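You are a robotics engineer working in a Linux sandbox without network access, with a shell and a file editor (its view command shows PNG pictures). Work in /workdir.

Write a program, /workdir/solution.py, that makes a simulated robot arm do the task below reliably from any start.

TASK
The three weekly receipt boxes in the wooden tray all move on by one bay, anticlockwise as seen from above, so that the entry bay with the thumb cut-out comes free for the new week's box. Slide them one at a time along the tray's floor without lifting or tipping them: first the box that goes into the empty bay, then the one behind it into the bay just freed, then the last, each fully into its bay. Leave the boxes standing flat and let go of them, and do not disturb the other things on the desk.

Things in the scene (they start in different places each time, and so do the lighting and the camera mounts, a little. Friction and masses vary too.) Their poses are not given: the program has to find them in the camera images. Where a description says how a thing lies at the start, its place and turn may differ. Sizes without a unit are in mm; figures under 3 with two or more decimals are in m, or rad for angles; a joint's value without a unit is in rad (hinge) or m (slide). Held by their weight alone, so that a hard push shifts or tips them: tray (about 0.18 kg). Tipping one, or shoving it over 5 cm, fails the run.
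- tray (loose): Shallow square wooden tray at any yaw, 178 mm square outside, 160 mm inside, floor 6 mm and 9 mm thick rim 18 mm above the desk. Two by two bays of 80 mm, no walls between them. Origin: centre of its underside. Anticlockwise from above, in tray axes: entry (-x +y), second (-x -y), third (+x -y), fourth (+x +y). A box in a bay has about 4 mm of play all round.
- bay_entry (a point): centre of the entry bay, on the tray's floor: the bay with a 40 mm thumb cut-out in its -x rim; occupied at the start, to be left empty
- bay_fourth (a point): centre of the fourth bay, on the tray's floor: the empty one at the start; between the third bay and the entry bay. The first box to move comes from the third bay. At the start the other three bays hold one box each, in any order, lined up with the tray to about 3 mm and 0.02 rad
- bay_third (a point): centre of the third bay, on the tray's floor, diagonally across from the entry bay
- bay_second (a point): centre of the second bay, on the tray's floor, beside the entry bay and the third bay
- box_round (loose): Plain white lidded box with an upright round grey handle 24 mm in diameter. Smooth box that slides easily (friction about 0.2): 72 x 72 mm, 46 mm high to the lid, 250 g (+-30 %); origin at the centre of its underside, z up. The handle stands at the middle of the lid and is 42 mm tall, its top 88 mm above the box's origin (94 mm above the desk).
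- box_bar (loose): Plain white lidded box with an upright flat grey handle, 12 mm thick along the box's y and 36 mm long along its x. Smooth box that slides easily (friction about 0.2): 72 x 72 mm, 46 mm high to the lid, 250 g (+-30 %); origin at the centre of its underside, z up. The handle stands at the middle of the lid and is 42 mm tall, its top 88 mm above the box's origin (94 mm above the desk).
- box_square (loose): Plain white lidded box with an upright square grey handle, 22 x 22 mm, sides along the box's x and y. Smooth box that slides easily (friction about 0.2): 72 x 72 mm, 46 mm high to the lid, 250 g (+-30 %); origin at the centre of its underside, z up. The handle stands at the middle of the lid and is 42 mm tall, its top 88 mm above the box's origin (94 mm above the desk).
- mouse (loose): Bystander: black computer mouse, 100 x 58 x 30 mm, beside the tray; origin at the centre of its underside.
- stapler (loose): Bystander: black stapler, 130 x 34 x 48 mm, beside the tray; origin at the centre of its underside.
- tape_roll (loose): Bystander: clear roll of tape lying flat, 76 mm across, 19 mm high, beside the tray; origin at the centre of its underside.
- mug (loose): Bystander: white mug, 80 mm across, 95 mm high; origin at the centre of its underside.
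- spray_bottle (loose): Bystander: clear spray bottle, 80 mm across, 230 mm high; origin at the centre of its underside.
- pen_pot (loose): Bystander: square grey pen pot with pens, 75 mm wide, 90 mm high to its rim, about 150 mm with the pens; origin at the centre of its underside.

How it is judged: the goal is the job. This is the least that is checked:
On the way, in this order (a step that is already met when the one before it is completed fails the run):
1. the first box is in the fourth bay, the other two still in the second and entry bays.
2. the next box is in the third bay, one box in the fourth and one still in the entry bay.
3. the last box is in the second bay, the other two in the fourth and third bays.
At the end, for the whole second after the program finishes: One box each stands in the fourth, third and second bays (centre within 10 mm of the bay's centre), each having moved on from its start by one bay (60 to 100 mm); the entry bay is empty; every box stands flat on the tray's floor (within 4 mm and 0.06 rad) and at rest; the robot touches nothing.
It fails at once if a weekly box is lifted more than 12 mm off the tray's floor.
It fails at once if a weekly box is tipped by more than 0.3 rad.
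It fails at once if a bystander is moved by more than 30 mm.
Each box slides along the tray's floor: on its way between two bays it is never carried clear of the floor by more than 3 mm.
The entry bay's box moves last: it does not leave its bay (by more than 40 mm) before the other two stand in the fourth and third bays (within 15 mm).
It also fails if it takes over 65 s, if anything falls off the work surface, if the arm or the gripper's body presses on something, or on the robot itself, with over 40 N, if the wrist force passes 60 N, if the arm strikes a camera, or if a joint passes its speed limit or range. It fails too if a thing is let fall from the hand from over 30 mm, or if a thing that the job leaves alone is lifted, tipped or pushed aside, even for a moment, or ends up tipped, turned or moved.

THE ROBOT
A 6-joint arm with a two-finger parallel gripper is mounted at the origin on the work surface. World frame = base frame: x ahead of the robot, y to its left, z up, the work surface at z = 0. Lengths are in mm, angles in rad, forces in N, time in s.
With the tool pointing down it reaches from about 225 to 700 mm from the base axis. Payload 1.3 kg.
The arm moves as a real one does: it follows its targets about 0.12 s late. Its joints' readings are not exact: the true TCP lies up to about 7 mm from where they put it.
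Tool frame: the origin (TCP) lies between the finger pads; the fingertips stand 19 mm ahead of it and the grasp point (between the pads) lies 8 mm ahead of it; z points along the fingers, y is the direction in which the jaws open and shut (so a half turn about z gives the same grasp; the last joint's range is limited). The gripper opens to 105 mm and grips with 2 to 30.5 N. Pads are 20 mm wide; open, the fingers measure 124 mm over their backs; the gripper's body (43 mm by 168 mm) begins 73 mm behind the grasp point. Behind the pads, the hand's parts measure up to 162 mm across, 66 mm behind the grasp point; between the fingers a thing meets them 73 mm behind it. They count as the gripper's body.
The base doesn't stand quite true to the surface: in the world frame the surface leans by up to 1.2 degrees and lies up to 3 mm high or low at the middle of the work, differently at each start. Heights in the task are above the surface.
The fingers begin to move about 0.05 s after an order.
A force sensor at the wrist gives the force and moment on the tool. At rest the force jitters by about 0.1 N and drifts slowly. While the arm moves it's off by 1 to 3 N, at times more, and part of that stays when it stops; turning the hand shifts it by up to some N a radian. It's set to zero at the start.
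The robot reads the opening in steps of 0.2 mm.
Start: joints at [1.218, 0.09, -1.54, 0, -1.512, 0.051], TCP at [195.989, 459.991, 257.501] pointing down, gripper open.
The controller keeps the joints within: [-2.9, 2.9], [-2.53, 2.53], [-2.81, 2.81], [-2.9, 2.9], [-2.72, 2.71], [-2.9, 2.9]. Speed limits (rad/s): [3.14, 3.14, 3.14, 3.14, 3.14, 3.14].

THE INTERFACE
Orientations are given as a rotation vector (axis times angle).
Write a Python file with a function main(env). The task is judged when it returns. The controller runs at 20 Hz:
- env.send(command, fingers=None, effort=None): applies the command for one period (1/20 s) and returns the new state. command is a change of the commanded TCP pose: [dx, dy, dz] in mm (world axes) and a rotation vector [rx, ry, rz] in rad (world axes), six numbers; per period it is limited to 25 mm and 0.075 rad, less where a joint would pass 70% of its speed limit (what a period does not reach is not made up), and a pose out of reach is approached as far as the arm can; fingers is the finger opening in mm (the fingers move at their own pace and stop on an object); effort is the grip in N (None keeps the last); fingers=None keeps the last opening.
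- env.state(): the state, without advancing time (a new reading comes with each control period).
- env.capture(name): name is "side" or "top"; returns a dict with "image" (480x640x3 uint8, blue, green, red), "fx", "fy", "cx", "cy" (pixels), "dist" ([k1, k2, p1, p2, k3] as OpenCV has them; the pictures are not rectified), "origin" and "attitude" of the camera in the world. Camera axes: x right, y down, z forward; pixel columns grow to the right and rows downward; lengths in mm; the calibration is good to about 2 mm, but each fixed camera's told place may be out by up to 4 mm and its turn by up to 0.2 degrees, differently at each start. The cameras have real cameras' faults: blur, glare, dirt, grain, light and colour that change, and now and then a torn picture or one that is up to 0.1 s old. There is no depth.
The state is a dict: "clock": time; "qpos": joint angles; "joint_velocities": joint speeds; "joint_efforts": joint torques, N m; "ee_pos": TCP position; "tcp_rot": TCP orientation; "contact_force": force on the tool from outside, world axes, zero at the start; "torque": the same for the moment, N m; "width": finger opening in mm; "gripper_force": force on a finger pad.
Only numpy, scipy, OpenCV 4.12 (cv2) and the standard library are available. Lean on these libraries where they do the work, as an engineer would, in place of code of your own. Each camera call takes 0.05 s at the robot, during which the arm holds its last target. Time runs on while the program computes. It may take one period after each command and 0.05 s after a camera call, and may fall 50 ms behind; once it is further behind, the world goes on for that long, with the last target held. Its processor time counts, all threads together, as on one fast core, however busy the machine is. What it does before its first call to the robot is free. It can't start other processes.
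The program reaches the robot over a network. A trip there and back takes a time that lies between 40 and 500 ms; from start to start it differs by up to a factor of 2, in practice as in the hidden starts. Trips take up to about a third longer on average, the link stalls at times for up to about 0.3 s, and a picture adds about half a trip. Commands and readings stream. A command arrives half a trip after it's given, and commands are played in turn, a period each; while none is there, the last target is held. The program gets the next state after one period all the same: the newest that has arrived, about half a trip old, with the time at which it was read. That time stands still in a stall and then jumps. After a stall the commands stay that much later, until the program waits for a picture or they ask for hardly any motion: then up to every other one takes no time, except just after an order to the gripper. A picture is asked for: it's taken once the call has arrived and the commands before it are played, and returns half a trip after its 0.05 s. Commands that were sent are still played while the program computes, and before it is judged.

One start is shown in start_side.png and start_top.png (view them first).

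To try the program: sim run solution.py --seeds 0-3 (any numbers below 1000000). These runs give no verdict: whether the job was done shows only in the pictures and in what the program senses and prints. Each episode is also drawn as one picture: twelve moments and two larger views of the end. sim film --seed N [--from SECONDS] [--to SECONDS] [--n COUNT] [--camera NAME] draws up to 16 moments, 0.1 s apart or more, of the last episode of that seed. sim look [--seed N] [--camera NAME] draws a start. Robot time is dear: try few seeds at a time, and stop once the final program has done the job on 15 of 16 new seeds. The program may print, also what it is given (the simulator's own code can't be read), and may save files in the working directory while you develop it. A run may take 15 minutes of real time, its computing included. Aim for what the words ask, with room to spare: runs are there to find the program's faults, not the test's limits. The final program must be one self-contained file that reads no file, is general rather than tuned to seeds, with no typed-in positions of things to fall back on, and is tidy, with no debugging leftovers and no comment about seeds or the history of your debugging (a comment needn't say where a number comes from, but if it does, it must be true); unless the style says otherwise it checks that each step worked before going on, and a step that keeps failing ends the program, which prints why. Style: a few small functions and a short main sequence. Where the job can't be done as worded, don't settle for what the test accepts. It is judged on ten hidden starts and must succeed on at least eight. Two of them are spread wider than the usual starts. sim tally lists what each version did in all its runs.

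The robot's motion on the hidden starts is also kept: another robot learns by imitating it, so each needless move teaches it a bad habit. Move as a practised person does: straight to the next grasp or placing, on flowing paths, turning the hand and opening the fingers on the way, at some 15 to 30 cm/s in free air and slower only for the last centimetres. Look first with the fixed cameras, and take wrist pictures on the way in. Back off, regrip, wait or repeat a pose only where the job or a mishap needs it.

View /workdir/start_side.png

View /workdir/start_top.png

```bash
cd /workdir; ls -la; sim --help; sim run --help; sim look --help; sim film --help; nproc; python3 -V
```

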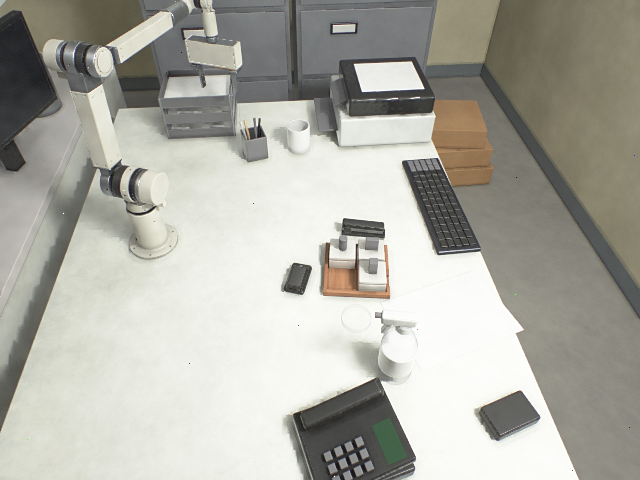

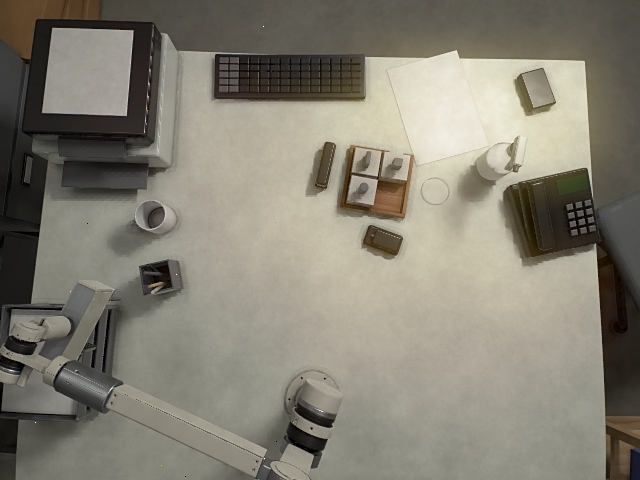

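```text
total 732
drwxr-xr-x  3 agent agent   4096 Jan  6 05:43 .
drwxr-xr-x 23 root  root    4096 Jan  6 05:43 ..
drwxr-xr-x  2 agent agent   4096 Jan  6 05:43 pics
-rw-r--r--  1 agent agent 375620 Jan  1  1970 start_side.png
-rw-r--r--  1 agent agent 356843 Jan  1  1970 start_top.png
usage: sim [-h] {run,look,film,tally} ...

positional arguments:
  {run,look,film,tally}

options:
  -h, --help            show this help message and exit
usage: sim run [-h] [--seeds SEEDS] [--film] program

positional arguments:
  program

options:
  -h, --help     show this help message and exit
  --seeds SEEDS
  --film
usage: sim look [-h] [--seed SEED] [--camera CAMERA]

options:
  -h, --help       show this help message and exit
  --seed SEED
  --camera CAMERA
usage: sim film [-h] [--seed SEED] [--from START] [--to STOP] [--n N]
                [--camera CAMERA]

options:
  -h, --help       show this help message and exit
  --seed SEED
  --from START
  --to STOP
  --n N
  --camera CAMERA
4
Python 3.13.15
```

```bash
cd /workdir; mkdir -p data; cat > grab.py <<'E'
import pickle, time, os
def main(env):
    s=env.state(); print(s)
    d={'state':s,'top':[],'side':[]}
    for i in range(2):
        for n in ('top','side'):
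            d[n].append(env.capture(n)); print(n, env.state()['clock'])
    for n in ('top','side'): print({k:v for k,v in d[n][0].items() if k!='image'})
    pickle.dump(d,open('data/g%d.pkl'%time.time_ns(),'wb'))
E
sim run grab.py --seeds 0-5; ls data pics; sim look --seed 7; sim tally
```

```text
seed 0: ran (2.07 s)
  peaks (forces smoothed over 0.04 s; joint_speed as a share of its limit): {'wrist_N': 0.02, 'joint_speed': 0.0}
  printed:
    {'clock': 0.0, 'qpos': array([ 1.21849942e+00,  9.09458518e-02, -1.54186832e+00,  1.21514457e-04,
           -1.51149084e+00,  5.04920367e-02]), 'joint_velocities': array([ 0.00127524, -0.00097734, -0.00144219, -0.00088757, -0.00319458,
            0.00014063]), 'joint_efforts': array([-6.41342162e-03, -9.24320528e+00,  8.21671547e+00, -3.76056104e-01,
           -3.60955760e-02,  1.22308262e-02]), 'ee_pos': array([195.74612348, 459.42331017, 256.2062598 ]), 'tcp_rot': array([ 2.61965572,  1.73133176, -0.00354257]), 'contact_force': array([0., 0., 0.]), 'torque': array([-4.80906357e-05, -6.76650608e-04,  4.09312990e-04]), 'gripper_force': 0.0, 'width': 105.07799999999999}
    top 0.1417
    side 0.375
    top 0.55
    side 0.7333
    {'fx': 487.3, 'fy': 487.3, 'cx': 311.8, 'cy': 209.8, 'dist': array([ 0.16, -0.22,  0.  ,  0.  ,  0.  ]), 'origin': array([ 278.87337085,   -7.41258206, 1328.2158693 ]), 'attitude': array([-2.12734967,  2.14156001, -0.16024236])}
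    {'fx': 489.59, 'fy': 489.59, 'cx': 316.41, 'cy': 217.19, 'dist': array([0., 0., 0., 0., 0.]), 'origin': array([  395.37128671, -1020.45391437,  1021.29037054]), 'attitude': array([-2.32976534,  0.09532797, -0.04870655])}
seed 1: ran (1.79 s)
  peaks (forces smoothed over 0.04 s; joint_speed as a share of its limit): {'wrist_N': 0.02, 'joint_speed': 0.0}
  printed:
    {'clock': 0.0, 'qpos': array([ 1.21851243e+00,  9.09429104e-02, -1.54187995e+00,  1.23125247e-04,
           -1.51149655e+00,  5.05020730e-02]), 'joint_velocities': array([-0.00047141,  0.00049942, -0.00145551, -0.00029405,  0.0026821 ,
            0.00160537]), 'joint_efforts': array([-0.12334561, -9.11223033,  8.26216393, -0.38640257,  0.02041613,
            0.02837984]), 'ee_pos': array([195.73800436, 459.42127188, 256.20222157]), 'tcp_rot': array([ 2.61964714,  1.73133151, -0.00356224]), 'contact_force': array([0., 0., 0.]), 'torque': array([0.00784277, 0.00522821, 0.00295524]), 'gripper_force': 0.0, 'width': 105.07799999999999}
    top 0.1
    side 0.225
    top 0.3417
    side 0.4667
    {'fx': 487.3, 'fy': 487.3, 'cx': 311.8, 'cy': 209.8, 'dist': array([ 0.16, -0.22,  0.  ,  0.  ,  0.  ]), 'origin': array([ 285.74732118,   18.67132031, 1351.54052314]), 'attitude': array([-2.12153744,  2.16477022, -0.16074989])}
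    {'fx': 489.59, 'fy': 489.59, 'cx': 316.41, 'cy': 217.19, 'dist': array([0., 0., 0., 0., 0.]), 'origin': array([ 411.84667191, -993.33844669, 1046.45397033]), 'attitude': array([-2.34933842,  0.14604749, -0.01053175])}
seed 2: ran (1.87 s)
  peaks (forces smoothed over 0.04 s; joint_speed as a share of its limit): {'wrist_N': 0.03, 'joint_speed': 0.0}
  printed:
    {'clock': 0.0, 'qpos': array([ 1.21850579e+00,  9.09509549e-02, -1.54186947e+00,  1.19986554e-04,
           -1.51149221e+00,  5.05048997e-02]), 'joint_velocities': array([-0.00094707, -0.00119708,  0.00198944,  0.00089538,  0.00065305,
           -0.00182724]), 'joint_efforts': array([ 0.02363245, -9.34879933,  8.20796346, -0.37299459, -0.04015749,
           -0.02192375]), 'ee_pos': array([195.74339173, 459.42391975, 256.20323386]), 'tcp_rot': array([ 2.61965643,  1.7313202 , -0.00355076]), 'contact_force': array([0., 0., 0.]), 'torque': array([-0.0001204 ,  0.00113938,  0.0008592 ]), 'gripper_force': 0.0, 'width': 105.07799999999999}
    top 0.1083
    side 0.25
    top 0.4
    side 0.5417
    {'fx': 487.3, 'fy': 487.3, 'cx': 311.8, 'cy': 209.8, 'dist': array([ 0.16, -0.22,  0.  ,  0.  ,  0.  ]), 'origin': array([ 268.30459141,   16.35928164, 1350.178503  ]), 'attitude': array([-2.15594844,  2.12252593, -0.18814127])}
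    {'fx': 489.59, 'fy': 489.59, 'cx': 316.41, 'cy': 217.19, 'dist': array([0., 0., 0., 0., 0.]), 'origin': array([  386.52966286, -1006.46655828,  1050.63774151]), 'attitude': array([-2.35565613,  0.10988096, -0.06164674])}
seed 3: ran (1.77 s)
  peaks (forces smoothed over 0.04 s; joint_speed as a share of its limit): {'wrist_N': 0.03, 'joint_speed': 0.0}
  printed:
    {'clock': 0.0, 'qpos': array([ 1.21848931e+00,  9.09522004e-02, -1.53981819e+00,  1.11232695e-04,
           -1.51148480e+00,  5.05000039e-02]), 'joint_velocities': array([-0.001059  ,  0.00096509,  0.00112549,  0.00161046, -0.00173647,
           -0.00072338]), 'joint_efforts': array([ 1.65644334e-01, -9.37961091e+00,  1.01301760e+01, -3.14690371e-01,
           -1.89615439e-02, -4.36706898e-03]), 'ee_pos': array([195.96200224, 459.98799889, 257.16536734]), 'tcp_rot': array([ 2.62067909e+00,  1.73197546e+00, -9.41450862e-04]), 'contact_force': array([0., 0., 0.]), 'torque': array([-0.00617417,  0.00096705,  0.00470673]), 'gripper_force': 0.0, 'width': 105.07799999999999}
    top 0.0917
    side 0.2167
    top 0.3333
    side 0.45
    {'fx': 487.3, 'fy': 487.3, 'cx': 311.8, 'cy': 209.8, 'dist': array([ 0.16, -0.22,  0.  ,  0.  ,  0.  ]), 'origin': array([ 259.53031082,   10.41033168, 1346.24191787]), 'attitude': array([-2.15768349,  2.10986855, -0.15246031])}
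    {'fx': 489.59, 'fy': 489.59, 'cx': 316.41, 'cy': 217.19, 'dist': array([0., 0., 0., 0., 0.]), 'origin': array([ 354.26500453, -992.98316219, 1019.39154205]), 'attitude': array([-2.34227856,  0.09633523, -0.07700292])}
seed 4: ran (1.92 s)
  peaks (forces smoothed over 0.04 s; joint_speed as a share of its limit): {'wrist_N': 0.01, 'joint_speed': 0.0}
  printed:
    {'clock': 0.0, 'qpos': array([ 1.21850963e+00,  9.09453123e-02, -1.53981504e+00,  1.26777102e-04,
           -1.51149696e+00,  5.04997496e-02]), 'joint_velocities': array([-0.00020798,  0.00091838, -0.00024846, -0.00102599,  0.00038981,
            0.0005691 ]), 'joint_efforts': array([-0.08550831, -9.16213361, 10.16927942, -0.37231424, -0.03414446,
           -0.01663044]), 'ee_pos': array([195.94790337, 459.99099279, 257.16974366]), 'tcp_rot': array([ 2.62067144e+00,  1.73200740e+00, -9.58577266e-04]), 'contact_force': array([0., 0., 0.]), 'torque': array([ 0.00109525, -0.00204848,  0.00958589]), 'gripper_force': 0.0, 'width': 105.07799999999999}
    top 0.125
    side 0.275
    top 0.4333
    side 0.5833
    {'fx': 487.3, 'fy': 487.3, 'cx': 311.8, 'cy': 209.8, 'dist': array([ 0.16, -0.22,  0.  ,  0.  ,  0.  ]), 'origin': array([ 279.95978155,    9.16159678, 1357.99982938]), 'attitude': array([-2.14901285,  2.12243145, -0.1579453 ])}
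    {'fx': 489.59, 'fy': 489.59, 'cx': 316.41, 'cy': 217.19, 'dist': array([0., 0., 0., 0., 0.]), 'origin': array([  422.75151593, -1017.1879034 ,  1066.07302947]), 'attitude': array([-2.35353333,  0.06086492, -0.01079649])}
seed 5: ran (1.86 s)
  peaks (forces smoothed over 0.04 s; joint_speed as a share of its limit): {'wrist_N': 0.02, 'joint_speed': 0.0}
  printed:
    {'clock': 0.0, 'qpos': array([ 1.21850573e+00,  9.09428701e-02, -1.54186936e+00,  1.16230778e-04,
           -1.51148610e+00,  5.04949680e-02]), 'joint_velocities': array([ 5.85365483e-04,  2.07437652e-03, -3.15440305e-04, -1.89017503e-03,
           -7.07959976e-04,  2.25813728e-05]), 'joint_efforts': array([ -0.02063383, -11.99786533,   8.16615883,  -0.35323749,
            -0.07787569,   0.01420977]), 'ee_pos': array([195.74483872, 459.42487626, 256.20744578]), 'tcp_rot': array([ 2.61965228,  1.73133645, -0.00352919]), 'contact_force': array([0., 0., 0.]), 'torque': array([-0.00922538, -0.00324467, -0.00078705]), 'gripper_force': 0.0, 'width': 105.07799999999999}
    top 0.1167
    side 0.2583
    top 0.3833
    side 0.5333
    {'fx': 487.3, 'fy': 487.3, 'cx': 311.8, 'cy': 209.8, 'dist': array([ 0.16, -0.22,  0.  ,  0.  ,  0.  ]), 'origin': array([ 272.79269844,    6.67060665, 1338.89257044]), 'attitude': array([-2.12408886,  2.15609699, -0.1641148 ])}
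    {'fx': 489.59, 'fy': 489.59, 'cx': 316.41, 'cy': 217.19, 'dist': array([0., 0., 0., 0., 0.]), 'origin': array([  379.039158  , -1015.45985839,  1030.16976131]), 'attitude': array([-2.32125723,  0.14425919, -0.03352542])}
6 run
data:
g1799214227985383403.pkl
g1799214228216679808.pkl
g1799214228344470560.pkl
g1799214228363615733.pkl
g1799214230828300836.pkl
g1799214231248285657.pkl

pics:
picture: /workdir/pics/look_1.png
version 1, grab.py: 6 runs, on seeds 0-5; peak wrist force 0 N, highest fall 0 mm, largest shift of a thing to be left alone 0 mm
The program as it stands hasn't run.
```

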